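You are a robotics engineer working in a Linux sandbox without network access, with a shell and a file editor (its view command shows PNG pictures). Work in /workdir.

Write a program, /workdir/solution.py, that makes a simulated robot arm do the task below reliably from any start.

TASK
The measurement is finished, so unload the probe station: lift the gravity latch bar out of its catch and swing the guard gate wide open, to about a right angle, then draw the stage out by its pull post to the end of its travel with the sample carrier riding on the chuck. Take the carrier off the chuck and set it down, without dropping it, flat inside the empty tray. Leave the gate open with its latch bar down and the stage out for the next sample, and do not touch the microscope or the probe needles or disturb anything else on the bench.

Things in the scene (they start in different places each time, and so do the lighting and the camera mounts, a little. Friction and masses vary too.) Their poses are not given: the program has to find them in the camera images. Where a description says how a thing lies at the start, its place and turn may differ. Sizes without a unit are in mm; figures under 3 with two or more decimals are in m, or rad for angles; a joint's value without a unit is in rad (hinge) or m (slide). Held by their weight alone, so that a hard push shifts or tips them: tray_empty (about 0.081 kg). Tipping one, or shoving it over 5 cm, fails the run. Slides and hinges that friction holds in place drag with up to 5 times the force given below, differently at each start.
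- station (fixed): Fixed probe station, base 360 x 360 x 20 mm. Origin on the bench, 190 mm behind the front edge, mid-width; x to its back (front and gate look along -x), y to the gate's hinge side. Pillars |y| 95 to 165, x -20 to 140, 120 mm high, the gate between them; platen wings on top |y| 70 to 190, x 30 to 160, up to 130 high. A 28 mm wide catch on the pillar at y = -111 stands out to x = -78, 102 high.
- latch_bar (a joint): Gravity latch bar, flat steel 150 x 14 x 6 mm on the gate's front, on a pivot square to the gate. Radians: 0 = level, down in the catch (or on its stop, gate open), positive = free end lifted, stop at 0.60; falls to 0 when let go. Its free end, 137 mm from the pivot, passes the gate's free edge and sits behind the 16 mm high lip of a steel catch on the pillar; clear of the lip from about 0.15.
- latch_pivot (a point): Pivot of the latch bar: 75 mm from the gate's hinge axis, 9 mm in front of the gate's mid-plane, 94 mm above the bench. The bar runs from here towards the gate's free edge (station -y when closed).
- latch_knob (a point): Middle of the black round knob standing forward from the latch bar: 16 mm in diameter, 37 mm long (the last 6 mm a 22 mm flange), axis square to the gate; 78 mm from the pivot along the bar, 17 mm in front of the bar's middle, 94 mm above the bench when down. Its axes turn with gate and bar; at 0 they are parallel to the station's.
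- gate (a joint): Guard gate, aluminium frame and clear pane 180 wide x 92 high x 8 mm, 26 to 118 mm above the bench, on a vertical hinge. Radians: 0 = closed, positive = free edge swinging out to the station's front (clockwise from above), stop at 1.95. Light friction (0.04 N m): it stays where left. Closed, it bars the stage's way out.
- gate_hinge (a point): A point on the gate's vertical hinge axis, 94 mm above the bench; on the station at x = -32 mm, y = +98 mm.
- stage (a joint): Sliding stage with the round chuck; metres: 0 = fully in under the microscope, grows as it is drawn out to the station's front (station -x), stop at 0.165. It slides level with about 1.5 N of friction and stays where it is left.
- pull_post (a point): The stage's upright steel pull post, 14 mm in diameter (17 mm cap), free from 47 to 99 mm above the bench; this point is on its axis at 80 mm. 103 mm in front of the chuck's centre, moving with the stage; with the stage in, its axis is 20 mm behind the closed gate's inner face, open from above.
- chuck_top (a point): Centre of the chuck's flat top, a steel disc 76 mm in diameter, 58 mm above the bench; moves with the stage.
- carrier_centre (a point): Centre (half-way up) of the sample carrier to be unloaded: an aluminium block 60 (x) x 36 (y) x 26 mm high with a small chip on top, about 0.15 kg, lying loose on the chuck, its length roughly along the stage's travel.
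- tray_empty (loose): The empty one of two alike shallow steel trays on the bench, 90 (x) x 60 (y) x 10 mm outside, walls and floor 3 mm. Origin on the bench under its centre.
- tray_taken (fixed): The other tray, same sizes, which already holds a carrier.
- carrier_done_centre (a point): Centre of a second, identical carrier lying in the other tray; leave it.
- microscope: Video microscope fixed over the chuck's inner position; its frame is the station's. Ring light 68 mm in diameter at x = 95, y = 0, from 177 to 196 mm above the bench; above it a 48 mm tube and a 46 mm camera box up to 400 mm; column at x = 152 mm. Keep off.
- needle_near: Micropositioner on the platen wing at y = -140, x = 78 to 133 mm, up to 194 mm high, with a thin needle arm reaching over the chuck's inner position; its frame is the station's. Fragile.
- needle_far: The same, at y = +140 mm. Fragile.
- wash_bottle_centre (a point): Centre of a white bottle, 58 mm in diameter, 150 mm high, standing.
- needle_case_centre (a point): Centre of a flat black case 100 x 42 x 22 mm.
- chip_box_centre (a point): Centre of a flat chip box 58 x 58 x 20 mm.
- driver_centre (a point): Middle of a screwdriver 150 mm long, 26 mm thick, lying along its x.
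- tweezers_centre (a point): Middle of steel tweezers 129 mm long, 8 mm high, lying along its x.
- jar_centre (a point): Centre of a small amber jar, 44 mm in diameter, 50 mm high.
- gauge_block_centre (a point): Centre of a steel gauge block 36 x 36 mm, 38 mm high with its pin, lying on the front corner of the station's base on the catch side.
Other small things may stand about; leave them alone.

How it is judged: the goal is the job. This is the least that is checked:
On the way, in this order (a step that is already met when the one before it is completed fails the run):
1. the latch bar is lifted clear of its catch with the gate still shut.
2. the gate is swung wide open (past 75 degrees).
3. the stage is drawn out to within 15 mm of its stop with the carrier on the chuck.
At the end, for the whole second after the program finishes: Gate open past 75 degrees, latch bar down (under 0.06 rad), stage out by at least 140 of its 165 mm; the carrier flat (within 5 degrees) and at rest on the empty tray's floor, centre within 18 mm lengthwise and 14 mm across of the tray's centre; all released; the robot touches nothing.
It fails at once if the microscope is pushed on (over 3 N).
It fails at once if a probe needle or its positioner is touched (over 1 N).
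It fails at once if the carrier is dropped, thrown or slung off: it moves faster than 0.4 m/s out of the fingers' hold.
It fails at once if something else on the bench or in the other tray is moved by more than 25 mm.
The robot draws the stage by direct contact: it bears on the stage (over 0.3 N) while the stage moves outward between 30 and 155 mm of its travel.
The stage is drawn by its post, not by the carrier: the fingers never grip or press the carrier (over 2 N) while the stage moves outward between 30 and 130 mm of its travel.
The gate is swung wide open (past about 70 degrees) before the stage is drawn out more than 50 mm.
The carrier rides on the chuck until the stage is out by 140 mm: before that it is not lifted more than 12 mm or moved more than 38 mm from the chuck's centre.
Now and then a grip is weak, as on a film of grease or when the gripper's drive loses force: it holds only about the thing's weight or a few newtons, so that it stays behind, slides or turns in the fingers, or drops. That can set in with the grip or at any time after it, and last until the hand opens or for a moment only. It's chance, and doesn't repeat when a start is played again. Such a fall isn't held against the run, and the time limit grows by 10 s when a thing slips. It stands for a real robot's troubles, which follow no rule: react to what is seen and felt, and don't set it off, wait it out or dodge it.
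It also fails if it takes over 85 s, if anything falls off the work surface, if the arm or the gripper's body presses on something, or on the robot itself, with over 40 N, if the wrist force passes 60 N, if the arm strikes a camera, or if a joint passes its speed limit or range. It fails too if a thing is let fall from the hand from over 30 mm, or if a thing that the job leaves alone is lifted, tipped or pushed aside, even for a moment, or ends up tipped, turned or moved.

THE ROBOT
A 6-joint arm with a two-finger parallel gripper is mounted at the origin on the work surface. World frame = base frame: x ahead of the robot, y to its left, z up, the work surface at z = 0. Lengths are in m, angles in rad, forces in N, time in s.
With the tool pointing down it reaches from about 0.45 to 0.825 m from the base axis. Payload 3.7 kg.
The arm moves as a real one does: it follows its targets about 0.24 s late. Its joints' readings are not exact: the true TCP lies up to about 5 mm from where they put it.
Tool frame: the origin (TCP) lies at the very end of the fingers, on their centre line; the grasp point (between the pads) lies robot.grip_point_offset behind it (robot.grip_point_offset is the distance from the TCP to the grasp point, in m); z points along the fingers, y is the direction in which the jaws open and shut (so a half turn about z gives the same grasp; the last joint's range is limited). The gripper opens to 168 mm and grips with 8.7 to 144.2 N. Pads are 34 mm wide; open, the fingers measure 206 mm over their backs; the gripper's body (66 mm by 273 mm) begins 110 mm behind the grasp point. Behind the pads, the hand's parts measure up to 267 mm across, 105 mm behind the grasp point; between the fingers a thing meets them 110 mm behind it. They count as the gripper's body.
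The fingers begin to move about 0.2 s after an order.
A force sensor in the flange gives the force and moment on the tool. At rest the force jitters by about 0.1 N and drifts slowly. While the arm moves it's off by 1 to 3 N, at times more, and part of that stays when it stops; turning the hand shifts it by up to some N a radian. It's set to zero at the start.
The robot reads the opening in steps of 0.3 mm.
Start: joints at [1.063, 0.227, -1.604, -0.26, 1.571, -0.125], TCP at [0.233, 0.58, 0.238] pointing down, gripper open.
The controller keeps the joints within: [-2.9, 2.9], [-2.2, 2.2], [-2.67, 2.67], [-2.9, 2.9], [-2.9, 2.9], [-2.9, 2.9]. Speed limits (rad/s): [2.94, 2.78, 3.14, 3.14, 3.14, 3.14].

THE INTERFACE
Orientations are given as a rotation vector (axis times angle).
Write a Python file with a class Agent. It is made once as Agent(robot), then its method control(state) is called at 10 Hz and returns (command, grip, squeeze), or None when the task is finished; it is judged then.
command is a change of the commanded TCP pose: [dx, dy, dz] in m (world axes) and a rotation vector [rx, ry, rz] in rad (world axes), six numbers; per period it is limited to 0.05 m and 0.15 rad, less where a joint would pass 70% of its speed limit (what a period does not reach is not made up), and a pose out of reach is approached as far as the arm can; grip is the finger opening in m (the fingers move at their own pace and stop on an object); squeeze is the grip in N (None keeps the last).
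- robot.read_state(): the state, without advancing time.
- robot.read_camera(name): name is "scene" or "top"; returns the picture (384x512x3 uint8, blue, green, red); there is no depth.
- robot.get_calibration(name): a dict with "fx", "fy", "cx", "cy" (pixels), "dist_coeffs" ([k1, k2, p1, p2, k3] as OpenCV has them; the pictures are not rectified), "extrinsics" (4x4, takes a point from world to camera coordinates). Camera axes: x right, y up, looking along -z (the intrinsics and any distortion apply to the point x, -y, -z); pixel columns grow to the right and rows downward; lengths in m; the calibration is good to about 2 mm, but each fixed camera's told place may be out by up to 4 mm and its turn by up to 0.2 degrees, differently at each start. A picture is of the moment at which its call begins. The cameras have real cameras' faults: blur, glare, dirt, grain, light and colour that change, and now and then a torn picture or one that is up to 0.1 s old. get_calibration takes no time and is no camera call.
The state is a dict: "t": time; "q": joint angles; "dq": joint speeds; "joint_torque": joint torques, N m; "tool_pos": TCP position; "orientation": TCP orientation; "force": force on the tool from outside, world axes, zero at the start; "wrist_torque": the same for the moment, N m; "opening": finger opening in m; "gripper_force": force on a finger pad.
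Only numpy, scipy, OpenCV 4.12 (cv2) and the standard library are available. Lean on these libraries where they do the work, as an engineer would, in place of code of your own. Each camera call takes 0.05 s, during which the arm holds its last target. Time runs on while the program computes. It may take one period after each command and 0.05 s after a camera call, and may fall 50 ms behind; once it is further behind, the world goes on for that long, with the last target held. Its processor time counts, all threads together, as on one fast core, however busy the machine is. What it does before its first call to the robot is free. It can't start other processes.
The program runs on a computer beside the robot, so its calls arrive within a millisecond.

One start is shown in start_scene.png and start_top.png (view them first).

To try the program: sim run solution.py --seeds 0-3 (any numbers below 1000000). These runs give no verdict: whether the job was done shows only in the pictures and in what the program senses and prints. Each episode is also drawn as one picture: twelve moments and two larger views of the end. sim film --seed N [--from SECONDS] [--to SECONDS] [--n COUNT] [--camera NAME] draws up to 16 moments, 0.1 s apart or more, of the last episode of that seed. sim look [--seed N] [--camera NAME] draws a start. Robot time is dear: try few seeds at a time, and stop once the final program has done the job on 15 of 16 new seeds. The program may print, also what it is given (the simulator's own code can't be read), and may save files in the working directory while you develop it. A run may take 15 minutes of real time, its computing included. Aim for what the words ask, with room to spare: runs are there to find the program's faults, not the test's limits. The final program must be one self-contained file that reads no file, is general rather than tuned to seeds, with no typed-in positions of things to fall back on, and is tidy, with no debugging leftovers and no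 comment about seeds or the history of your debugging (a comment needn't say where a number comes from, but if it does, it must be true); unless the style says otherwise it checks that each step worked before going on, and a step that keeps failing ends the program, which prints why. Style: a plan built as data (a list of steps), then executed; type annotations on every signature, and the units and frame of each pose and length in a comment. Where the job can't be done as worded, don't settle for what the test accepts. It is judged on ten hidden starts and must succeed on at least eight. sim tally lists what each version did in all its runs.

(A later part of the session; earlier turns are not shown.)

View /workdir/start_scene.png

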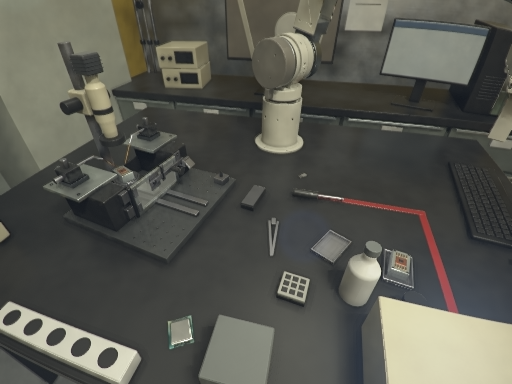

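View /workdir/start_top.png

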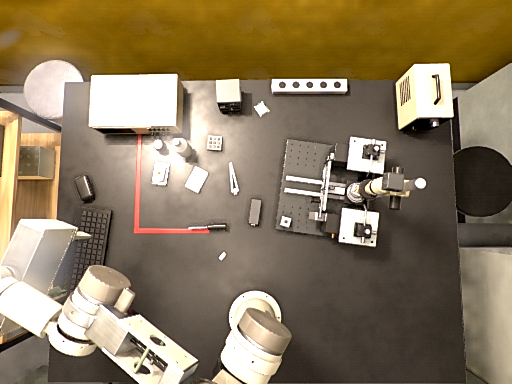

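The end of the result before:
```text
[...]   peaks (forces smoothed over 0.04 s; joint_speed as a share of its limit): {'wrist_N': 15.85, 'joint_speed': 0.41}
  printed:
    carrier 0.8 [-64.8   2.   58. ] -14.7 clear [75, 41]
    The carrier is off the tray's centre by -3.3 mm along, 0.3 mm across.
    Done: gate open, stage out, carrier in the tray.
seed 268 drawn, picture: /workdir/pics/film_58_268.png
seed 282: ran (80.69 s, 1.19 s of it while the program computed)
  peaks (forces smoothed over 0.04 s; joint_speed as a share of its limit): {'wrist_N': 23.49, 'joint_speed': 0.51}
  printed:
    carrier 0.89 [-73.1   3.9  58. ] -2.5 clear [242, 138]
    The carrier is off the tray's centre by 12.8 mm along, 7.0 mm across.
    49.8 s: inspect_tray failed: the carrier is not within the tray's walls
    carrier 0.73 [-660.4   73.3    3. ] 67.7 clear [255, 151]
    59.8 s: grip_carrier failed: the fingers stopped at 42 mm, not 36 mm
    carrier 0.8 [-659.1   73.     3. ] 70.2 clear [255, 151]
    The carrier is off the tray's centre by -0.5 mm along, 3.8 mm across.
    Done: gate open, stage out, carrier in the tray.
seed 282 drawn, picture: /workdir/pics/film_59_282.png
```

```bash
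cd /workdir && python3 fin.py 239 268 282; python3 rl.py 282 set_carrier_down | head -80; cat fin.py rl.py
```

View /tmp/a.png

```text
set_carr 45.2 [-658.7   74.6   41.2] [-658.1   76.    65.1] [-4.1  1.3 -1.7] 36.2 14.8
set_carr 45.3 [-658.7   74.6   38.3] [-657.9   74.9   52.9] [-3.3  0.5 -2.3] 36.2 14.8
set_carr 45.4 [-658.7   74.6   34.4] [-657.8   74.7   46.3] [-3.1  0.8 -2.2] 36.2 14.8
set_carr 45.5 [-658.7   74.6   30.6] [-658.4   75.6   43.7] [-3.9  0.1 -1.7] 36.2 14.8
set_carr 45.6 [-658.7   74.6   27.6] [-659.    76.2   41.2] [-4.3  0.3 -0.5] 36.2 14.8
set_carr 45.7 [-658.7   74.6   26.4] [-659.2   75.9   37.2] [-3.9  0.4 -1.1] 36.2 14.8
set_carr 45.8 [-658.7   74.6   26.4] [-659.1   75.3   32.9] [-4.4 -0.   1.6] 36.2 14.8
set_carr 45.9 [-658.7   74.6   26.4] [-659.2   75.2   29.9] [-4.8  0.3  3.5] 36.2 14.8
set_carr 46.0 [-658.7   74.6   26.4] [-659.4   75.8   28.8] [-3.8 -0.4 12.1] 35.9 15.0
set_carr 46.1 [-658.7   74.6   26. ] [-659.5   76.4   28.7] [-3.8  0.  12.5] 35.9 15.0
set_carr 46.2 [-658.7   74.6   25.6] [-659.6   76.6   28.7] [-3.9 -0.3 12.8] 35.9 15.0
set_carr 46.3 [-658.7   74.6   25.2] [-659.6   76.7   28.6] [-3.5 -0.4 13.5] 35.9 15.0
set_carr 46.4 [-658.7   74.6   24.8] [-659.7   76.9   28.5] [-4.4 -0.1 14.8] 35.9 15.0
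set_carr 46.5 [-658.7   74.6   28.6] [-659.7   77.2   28.3] [-4.  -0.3 16.8] 35.9 15.1
set_carr 46.6 [-658.7   74.6   28.6] [-659.7   77.3   28.1] [-4.2 -0.3 19.6] 35.9 15.1
set_carr 46.7 [-658.7   74.6   28.6] [-659.7   77.1   28.3] [-6.   1.7 14.7] 35.9 15.1
set_carr 46.8 [-658.7   74.6   28.6] [-659.5   76.4   28.9] [-5.5  2.2  5.7] 35.9 15.0
set_carr 46.9 [-658.7   74.6   28.6] [-659.4   75.9   29.3] [-4.9  1.2  3. ] 35.9 15.0
set_carr 47.0 [-658.7   74.6   28.6] [-659.1   75.    28.8] [-3.4  0.8 -0.6] 43.5 0.0
set_carr 73.1 [-656.6   59.3   41.2] [-657.    59.9   59. ] [-3.   1.2 -1.1] 39.5 13.6
set_carr 73.2 [-656.6   59.3   38.3] [-656.6   58.6   49.7] [-3.4  1.1 -2.4] 39.5 13.6
set_carr 73.3 [-656.6   59.3   34.4] [-656.5   58.2   44.3] [-3.5  0.1 -1.9] 39.5 13.6
set_carr 73.4 [-656.6   59.3   30.6] [-656.8   59.3   42.4] [-2.8  0.4 -1.1] 39.5 13.6
set_carr 73.5 [-656.6   59.3   27.6] [-657.1   60.2   40.3] [-3.6  1.2 -1. ] 39.5 13.6
set_carr 73.6 [-656.6   59.3   26.4] [-657.1   60.1   36.6] [-3.3  0.9 -1.7] 39.5 13.6
set_carr 73.7 [-656.6   59.3   26.4] [-657.    59.6   32.5] [-2.8  0.6 -1.8] 39.5 13.6
set_carr 73.8 [-656.6   59.3   26.4] [-656.9   59.2   29.2] [-3.1  1.  -2.3] 39.5 13.6
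set_carr 73.9 [-656.6   59.3   26.4] [-656.9   59.2   27.7] [-3.3  0.6 -1.6] 39.5 13.6
set_carr 74.0 [-656.6   59.3   26. ] [-657.    59.5   27.5] [-3.7  0.6 -1.2] 39.5 13.6
set_carr 74.1 [-656.6   59.3   25.6] [-657.    59.8   27.5] [-3.3  0.6 -1.6] 39.5 13.6
set_carr 74.2 [-656.6   59.3   25.2] [-657.    59.9   27.4] [-3.3  0.8 -1.3] 39.5 13.6
set_carr 74.3 [-656.6   59.3   24.8] [-657.    59.8   26.9] [-3.5  0.8 -1.8] 39.5 13.6
set_carr 74.4 [-656.6   59.3   24.4] [-656.9   59.6   26.4] [-3.2  1.3 -1.4] 39.5 13.6
set_carr 74.5 [-656.6   59.3   24. ] [-656.9   59.6   25.9] [-3.2  1.2 -1.3] 39.5 13.6
set_carr 74.6 [-656.6   59.3   23.6] [-656.9   59.6   25.5] [-3.5  0.9 -1.2] 39.5 13.6
set_carr 74.7 [-656.6   59.3   23.2] [-656.9   59.6   25.1] [-3.5  0.4 -1.2] 39.5 13.6
set_carr 74.8 [-656.6   59.3   22.8] [-656.9   59.6   24.7] [-3.7  0.6 -0.5] 39.5 13.6
set_carr 74.9 [-656.6   59.3   22.4] [-657.    59.7   24.4] [-3.9  0.6 -0.2] 39.5 13.6
set_carr 75.0 [-656.6   59.3   22. ] [-657.    59.7   24. ] [-4.6  0.6  0.4] 39.5 13.7
set_carr 75.1 [-656.6   59.3   21.6] [-657.    59.8   23.6] [-4.2  0.6  0.9] 39.5 13.7
set_carr 75.2 [-656.6   59.3   21.2] [-657.    59.8   23.2] [-3.7  0.3  1. ] 39.5 13.8
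set_carr 75.3 [-656.6   59.3   20.8] [-656.9   59.7   22.8] [-4.3  0.5  1.1] 39.5 13.8
set_carr 75.4 [-656.6   59.3   22.6] [-656.9   59.7   22.3] [-4.2  0.1  1.3] 39.5 13.9
set_carr 75.5 [-656.6   59.3   22.6] [-656.9   59.6   21.9] [-4.   0.5  1.5] 39.5 13.9
set_carr 75.6 [-656.6   59.3   22.6] [-656.9   59.6   21.9] [-3.8  1.2  1.4] 39.5 13.9
set_carr 75.7 [-656.6   59.3   22.6] [-656.8   59.3   22.1] [-3.1  0.8  0.2] 39.5 13.8
set_carr 75.8 [-656.6   59.3   22.6] [-656.8   59.4   22.7] [-3.3  0.6 -0.1] 39.5 13.7
from rl import *
rows=[]
for s in sys.argv[1:]:
    j=job(s); vs=views(s); T=Frame(*j['seen_tray']); S=Frame(*j['seen_station']['scene'])
    g=plane(-.16,.16,-.16,.16,.01,.0012)+[T.x,T.y,0]
    a=vs[0][2].sample(vs[0][2].image,g); b=vs[-2][2].sample(vs[-2][2].image,g)
    V=vs[-1][2]; n=len(g); o=[a,b]
    for p,h in (([T.x,T.y,.015],32),(S.to_world([-.13,.07,.07]),55)):
        u=V.project(np.array(p)); o.append(cv2.resize(cv2.getRectSubPix(V.image,(2*h,2*h),tuple(map(float,u))),(n,n),interpolation=cv2.INTER_CUBIC))
    r=np.clip(np.hstack(o),0,255).astype('u1').copy(); cv2.putText(r,s,(3,18),0,.6,(0,255,0),2); rows.append(r)
if len(rows)>4:
    if len(rows)%2: rows.append(rows[0]*0)
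    rows=[np.hstack(rows[i:i+2]) for i in range(0,len(rows),2)]
cv2.imwrite('/tmp/a.png',np.vstack(rows))
import pickle,sys,numpy as np
from solution import *
np.set_printoptions(precision=1,suppress=True,linewidth=200)
def rd(s):
    f=open(f'/workdir/data/r{s}.pkl','rb');o=[]
    while 1:
        try:o.append(pickle.load(f))
        except EOFError:return o
def views(s): return [(x[1],x[2],View([x[3]],x[4])) for x in rd(s) if x[0]=='view']
def job(s): return [x[1] for x in rd(s) if x[0]=='job'][-1]
if __name__=='__main__':
    L=[x for x in rd(sys.argv[1]) if x[0]=='st']; S=Frame(*L[-1][5]); R=Frame(0,0,S.yaw)
    if len(sys.argv)>2:
        for _,n,st,p,h,_,_ in L:
            if n in sys.argv[2:]: print(n[:8],'%.1f'%st['t'],S.to_local(p)*1e3,S.to_local(st['tool_pos'])*1e3,R.to_local(st['force']),'%.1f %.1f'%(st['opening']*1e3,st['gripper_force']))
    else:
        import itertools
        for n,g in itertools.groupby(L,lambda x:x[1]):
            g=list(g); print('%-18s t %.1f maxF %.1f open %.1f'%(n,g[0][2]['t'],max(np.linalg.norm(x[2]['force']) for x in g),g[-1][2]['opening']*1e3),'qmax',np.abs([x[2]['q'] for x in g]).max(0))
        j=job(sys.argv[1])
        for c,f in j['seen_station'].items(): print(c,'err',R.to_local([S.x-f[0],S.y-f[1],0])*1e3,'%.2f'%np.degrees(f[2]))
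        print('bench_z %.1f'%(j['bench_z']*1e3), 'station',np.array([S.x,S.y])*1e3)
```

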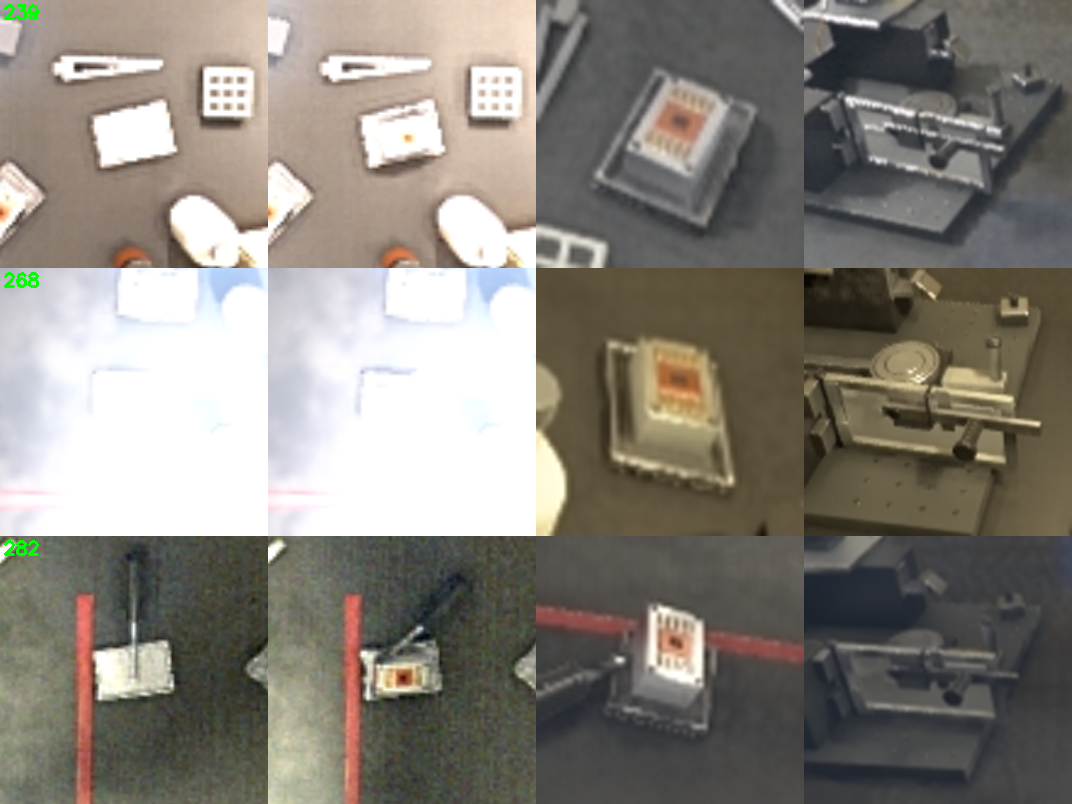

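```bash
cd /workdir && sim tally | tail -3; cat t14.py | head -30; ls data | tr '\n' ' '; ls looks | wc -l; ls looks | grep -v top | head
cat > t18.py <<'EOF'
from t14 import *
import pickle
cal=load(5)['top_cal']; res={}
for s in range(100,300):
    T=View([cv2.imread(f'looks/top_{s}.png')],cal)
    try:
        S=find_station(T); c,tr=find_empty_tray({'top':T,'scene':T},S); res[s]=(tr.x,tr.y,tr.yaw)
    except StepFailed as e: print(s,e)
pickle.dump(res,open('data/trays.pkl','wb'))
EOF
python3 t18.py
```

```text
version 16, solution.py: 10 runs, on seeds 2000-2009; peak wrist force 23 N, highest fall 0 mm, largest shift of a thing to be left alone 0 mm
version 17, dev.py: 3 runs, on seeds 239,268,282; peak wrist force 24 N, highest fall 0 mm, largest shift of a thing to be left alone 84 mm
The program as it stands hasn't run.
from rl import *
from util import load
def data():
    for s in list(range(8))+[105,114,134,155,158,2006,254,267,268,274]:
        d=load(s); yield s,View(d['top'],d['top_cal']),View(d['scene'],d['scene_cal'])
    for s in (142,153): v=views(s); yield s,v[0][2],v[1][2]
def rate(V,S):
    blue = cv2.GaussianBlur(V.image[..., 0], (0, 0), 0.7); r=[]
    for score, frame in search(V, TRAY, plane(*WORK_AREA, 0.008, 0.004),np.radians(np.arange(-90, 90, 5)), count=8):
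        frame = refine(V, TRAY, frame)
        inside = V.sample(blue, frame.to_world(plane(-0.030, 0.030, -0.016, 0.016, 0.01, 0.002)))
        if np.hypot(frame.x, frame.y) < 0.825 and S.to_local([frame.x,frame.y,0])[0]<-.22: r.append((score,1 - inside.min() / np.percentile(inside, 75), frame))
    return sorted(r,key=lambda x:-x[0]+.5*x[1])
if __name__=='__main__':
  o=[]
  for s,T,C in data():
    try: S=find_station(T)
    except StepFailed as e: print(s,e); continue
    print(s,'wings %.2f'%support(T,WINGS,S),find_bottle([T,C])*1e3)
    for V in (T,C): print('    ',*['| %.2f %.2f %4.0f %4.0f %3.0f'%(a,b,f.x*1e3,f.y*1e3,np.degrees(f.yaw)) for a,b,f in rate(V,S)[:3]])
    if s in(2006,254,267,268): o.append(np.vstack([V.image for V in(T,C)]))
  cv2.imwrite('/tmp/a.png',np.hstack(o).astype('u1'))
exp1.pkl r0.pkl r1.pkl r105.pkl r114.pkl r142.pkl r153.pkl r155.pkl r2.pkl r239.pkl r268.pkl r282.pkl r3.pkl r4.pkl r5.pkl r6.pkl r7.pkl s0.pkl s1.pkl s105.pkl s110.pkl s114.pkl s134.pkl s155.pkl s158.pkl s170.pkl s2.pkl s2006.pkl s228.pkl s239.pkl s243.pkl s254.pkl s267.pkl s268.pkl s274.pkl s297.pkl s3.pkl s4.pkl s5.pkl s6.pkl s7.pkl 260
scene_100.png
scene_101.png
scene_102.png
scene_103.png
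scene_104.png
scene_105.png
scene_106.png
scene_107.png
scene_108.png
scene_109.png
267 no empty tray is to be seen
268 no empty tray is to be seen
```

```bash
cd /workdir && cat > t19.py <<'EOF'
from t14 import *
cal=load(5)['top_cal']; res=pickle.load(open('data/trays.pkl','rb'))
o=[]
for s,f in res.items():
    T=View([cv2.imread(f'looks/top_{s}.png')],cal)
    im=T.sample(T.image,Frame(*f).to_world(plane(-.075,.075,-.06,.06,.01,.00125))).astype('u1').copy()
    cv2.putText(im,str(s),(1,10),0,.4,(0,255,0),1); o.append(im)
while len(o)%14: o.append(o[0]*0)
cv2.imwrite('/tmp/a.png',np.vstack([np.hstack(o[i:i+14]) for i in range(0,len(o),14)]))
EOF
python3 t19.py
```

View /tmp/a.png

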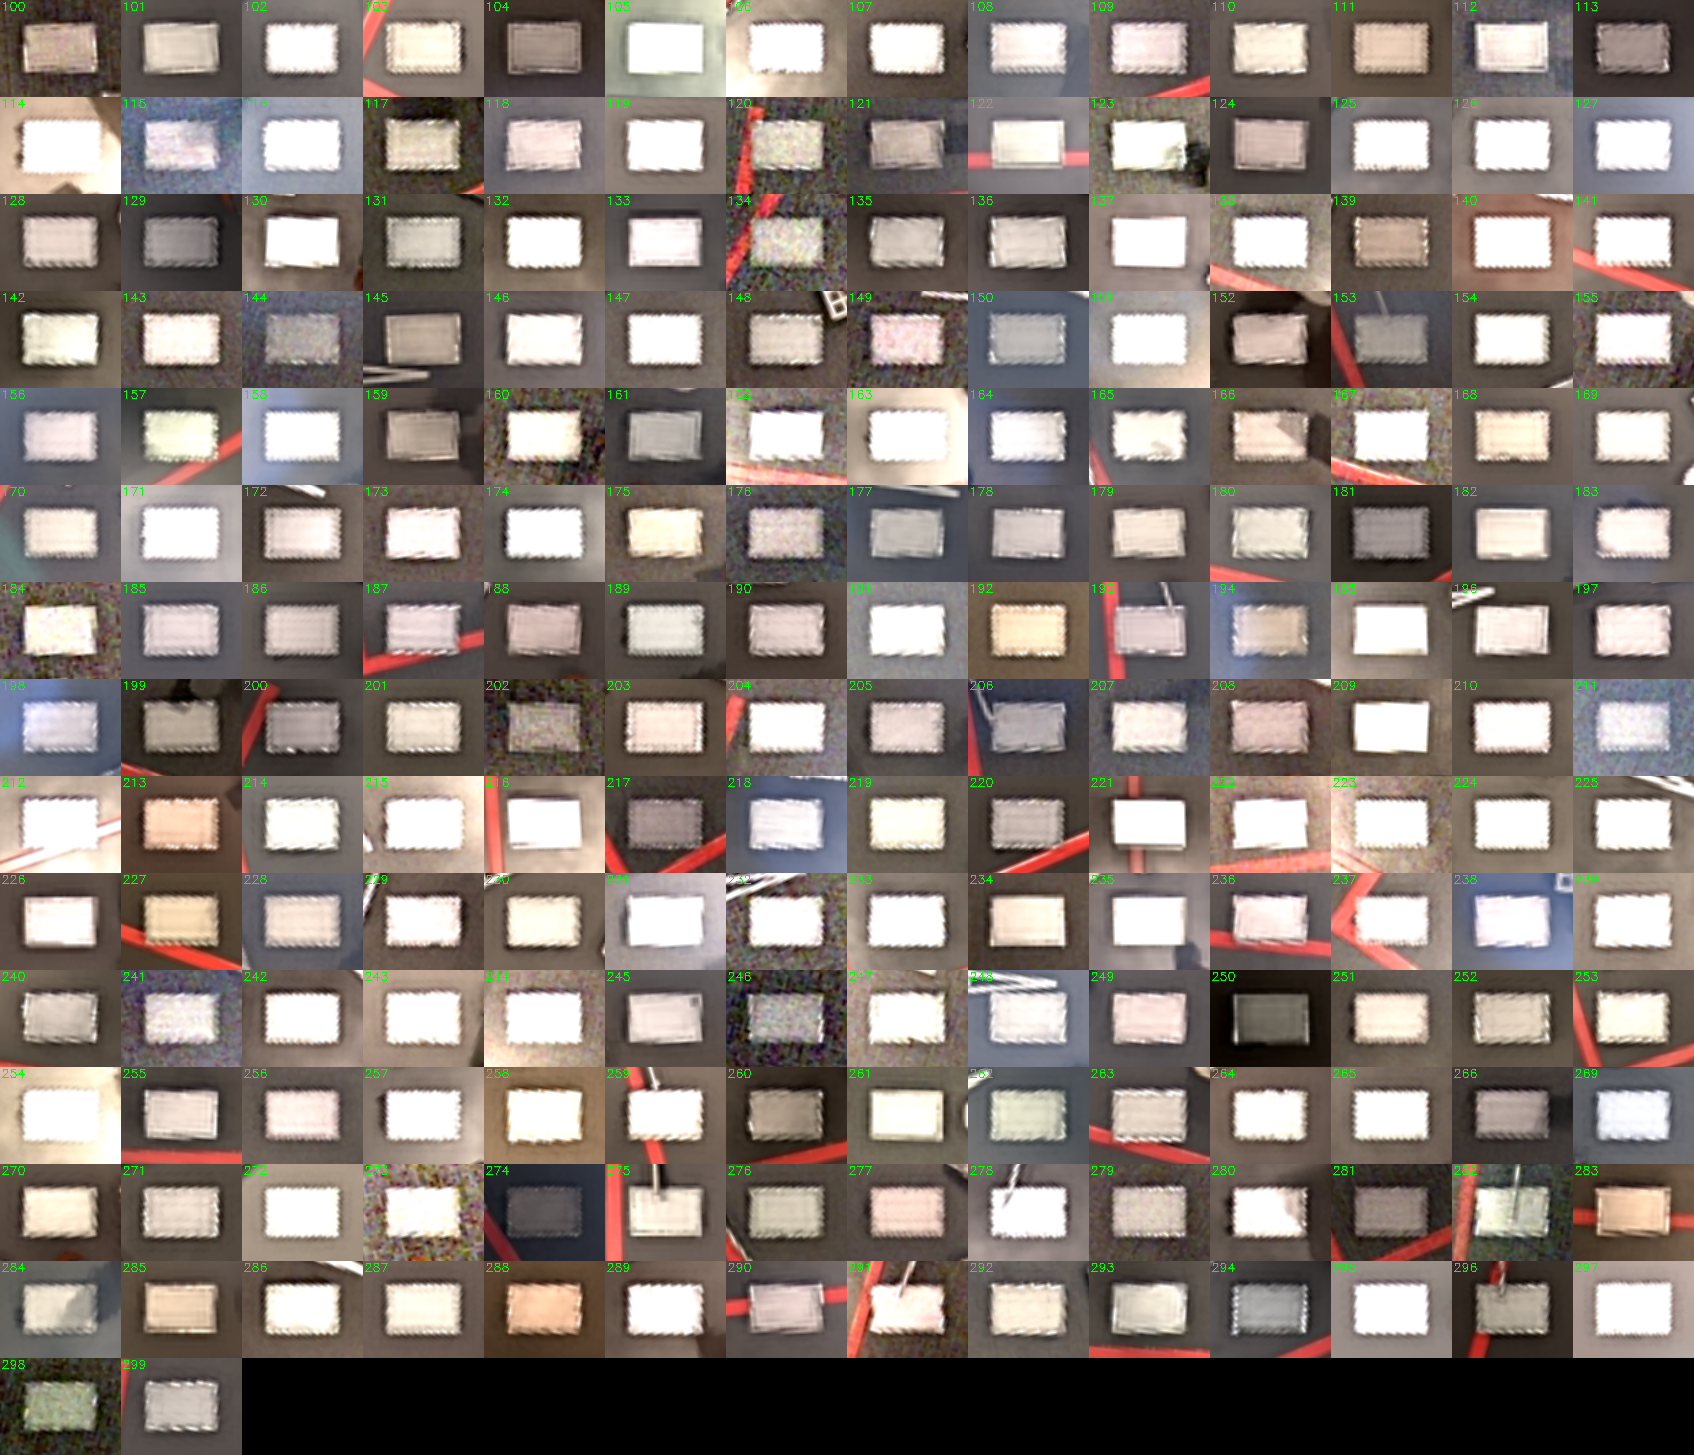

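```bash
cd /workdir && cat > t19.py <<'EOF'
from t14 import *
cal=load(5)['top_cal']; res=pickle.load(open('data/trays.pkl','rb'))
o=[]
for s in (153,193,206,259,275,278,282,291,296,277):
    f=res[s]
    T=View([cv2.imread(f'looks/top_{s}.png')],cal)
    im=T.sample(T.image,Frame(*f).to_world(plane(-.1,.1,-.19,.05,.013,.000625))).astype('u1').copy()
    cv2.rectangle(im,(int(70*1.6),int(172*1.6)),(int(130*1.6),int(208*1.6)),(0,200,0),1)
    for k in range(0,240,20): cv2.putText(im,str(k-190),(290,int(k*1.6)+3),0,.3,(0,255,0),1)
    cv2.putText(im,str(s),(1,10),0,.4,(0,255,0),1); o.append(im)
cv2.imwrite('/tmp/a.png',np.vstack([np.hstack(o[i:i+5]) for i in range(0,len(o),5)]))
EOF
python3 t19.py
```

View /tmp/a.png

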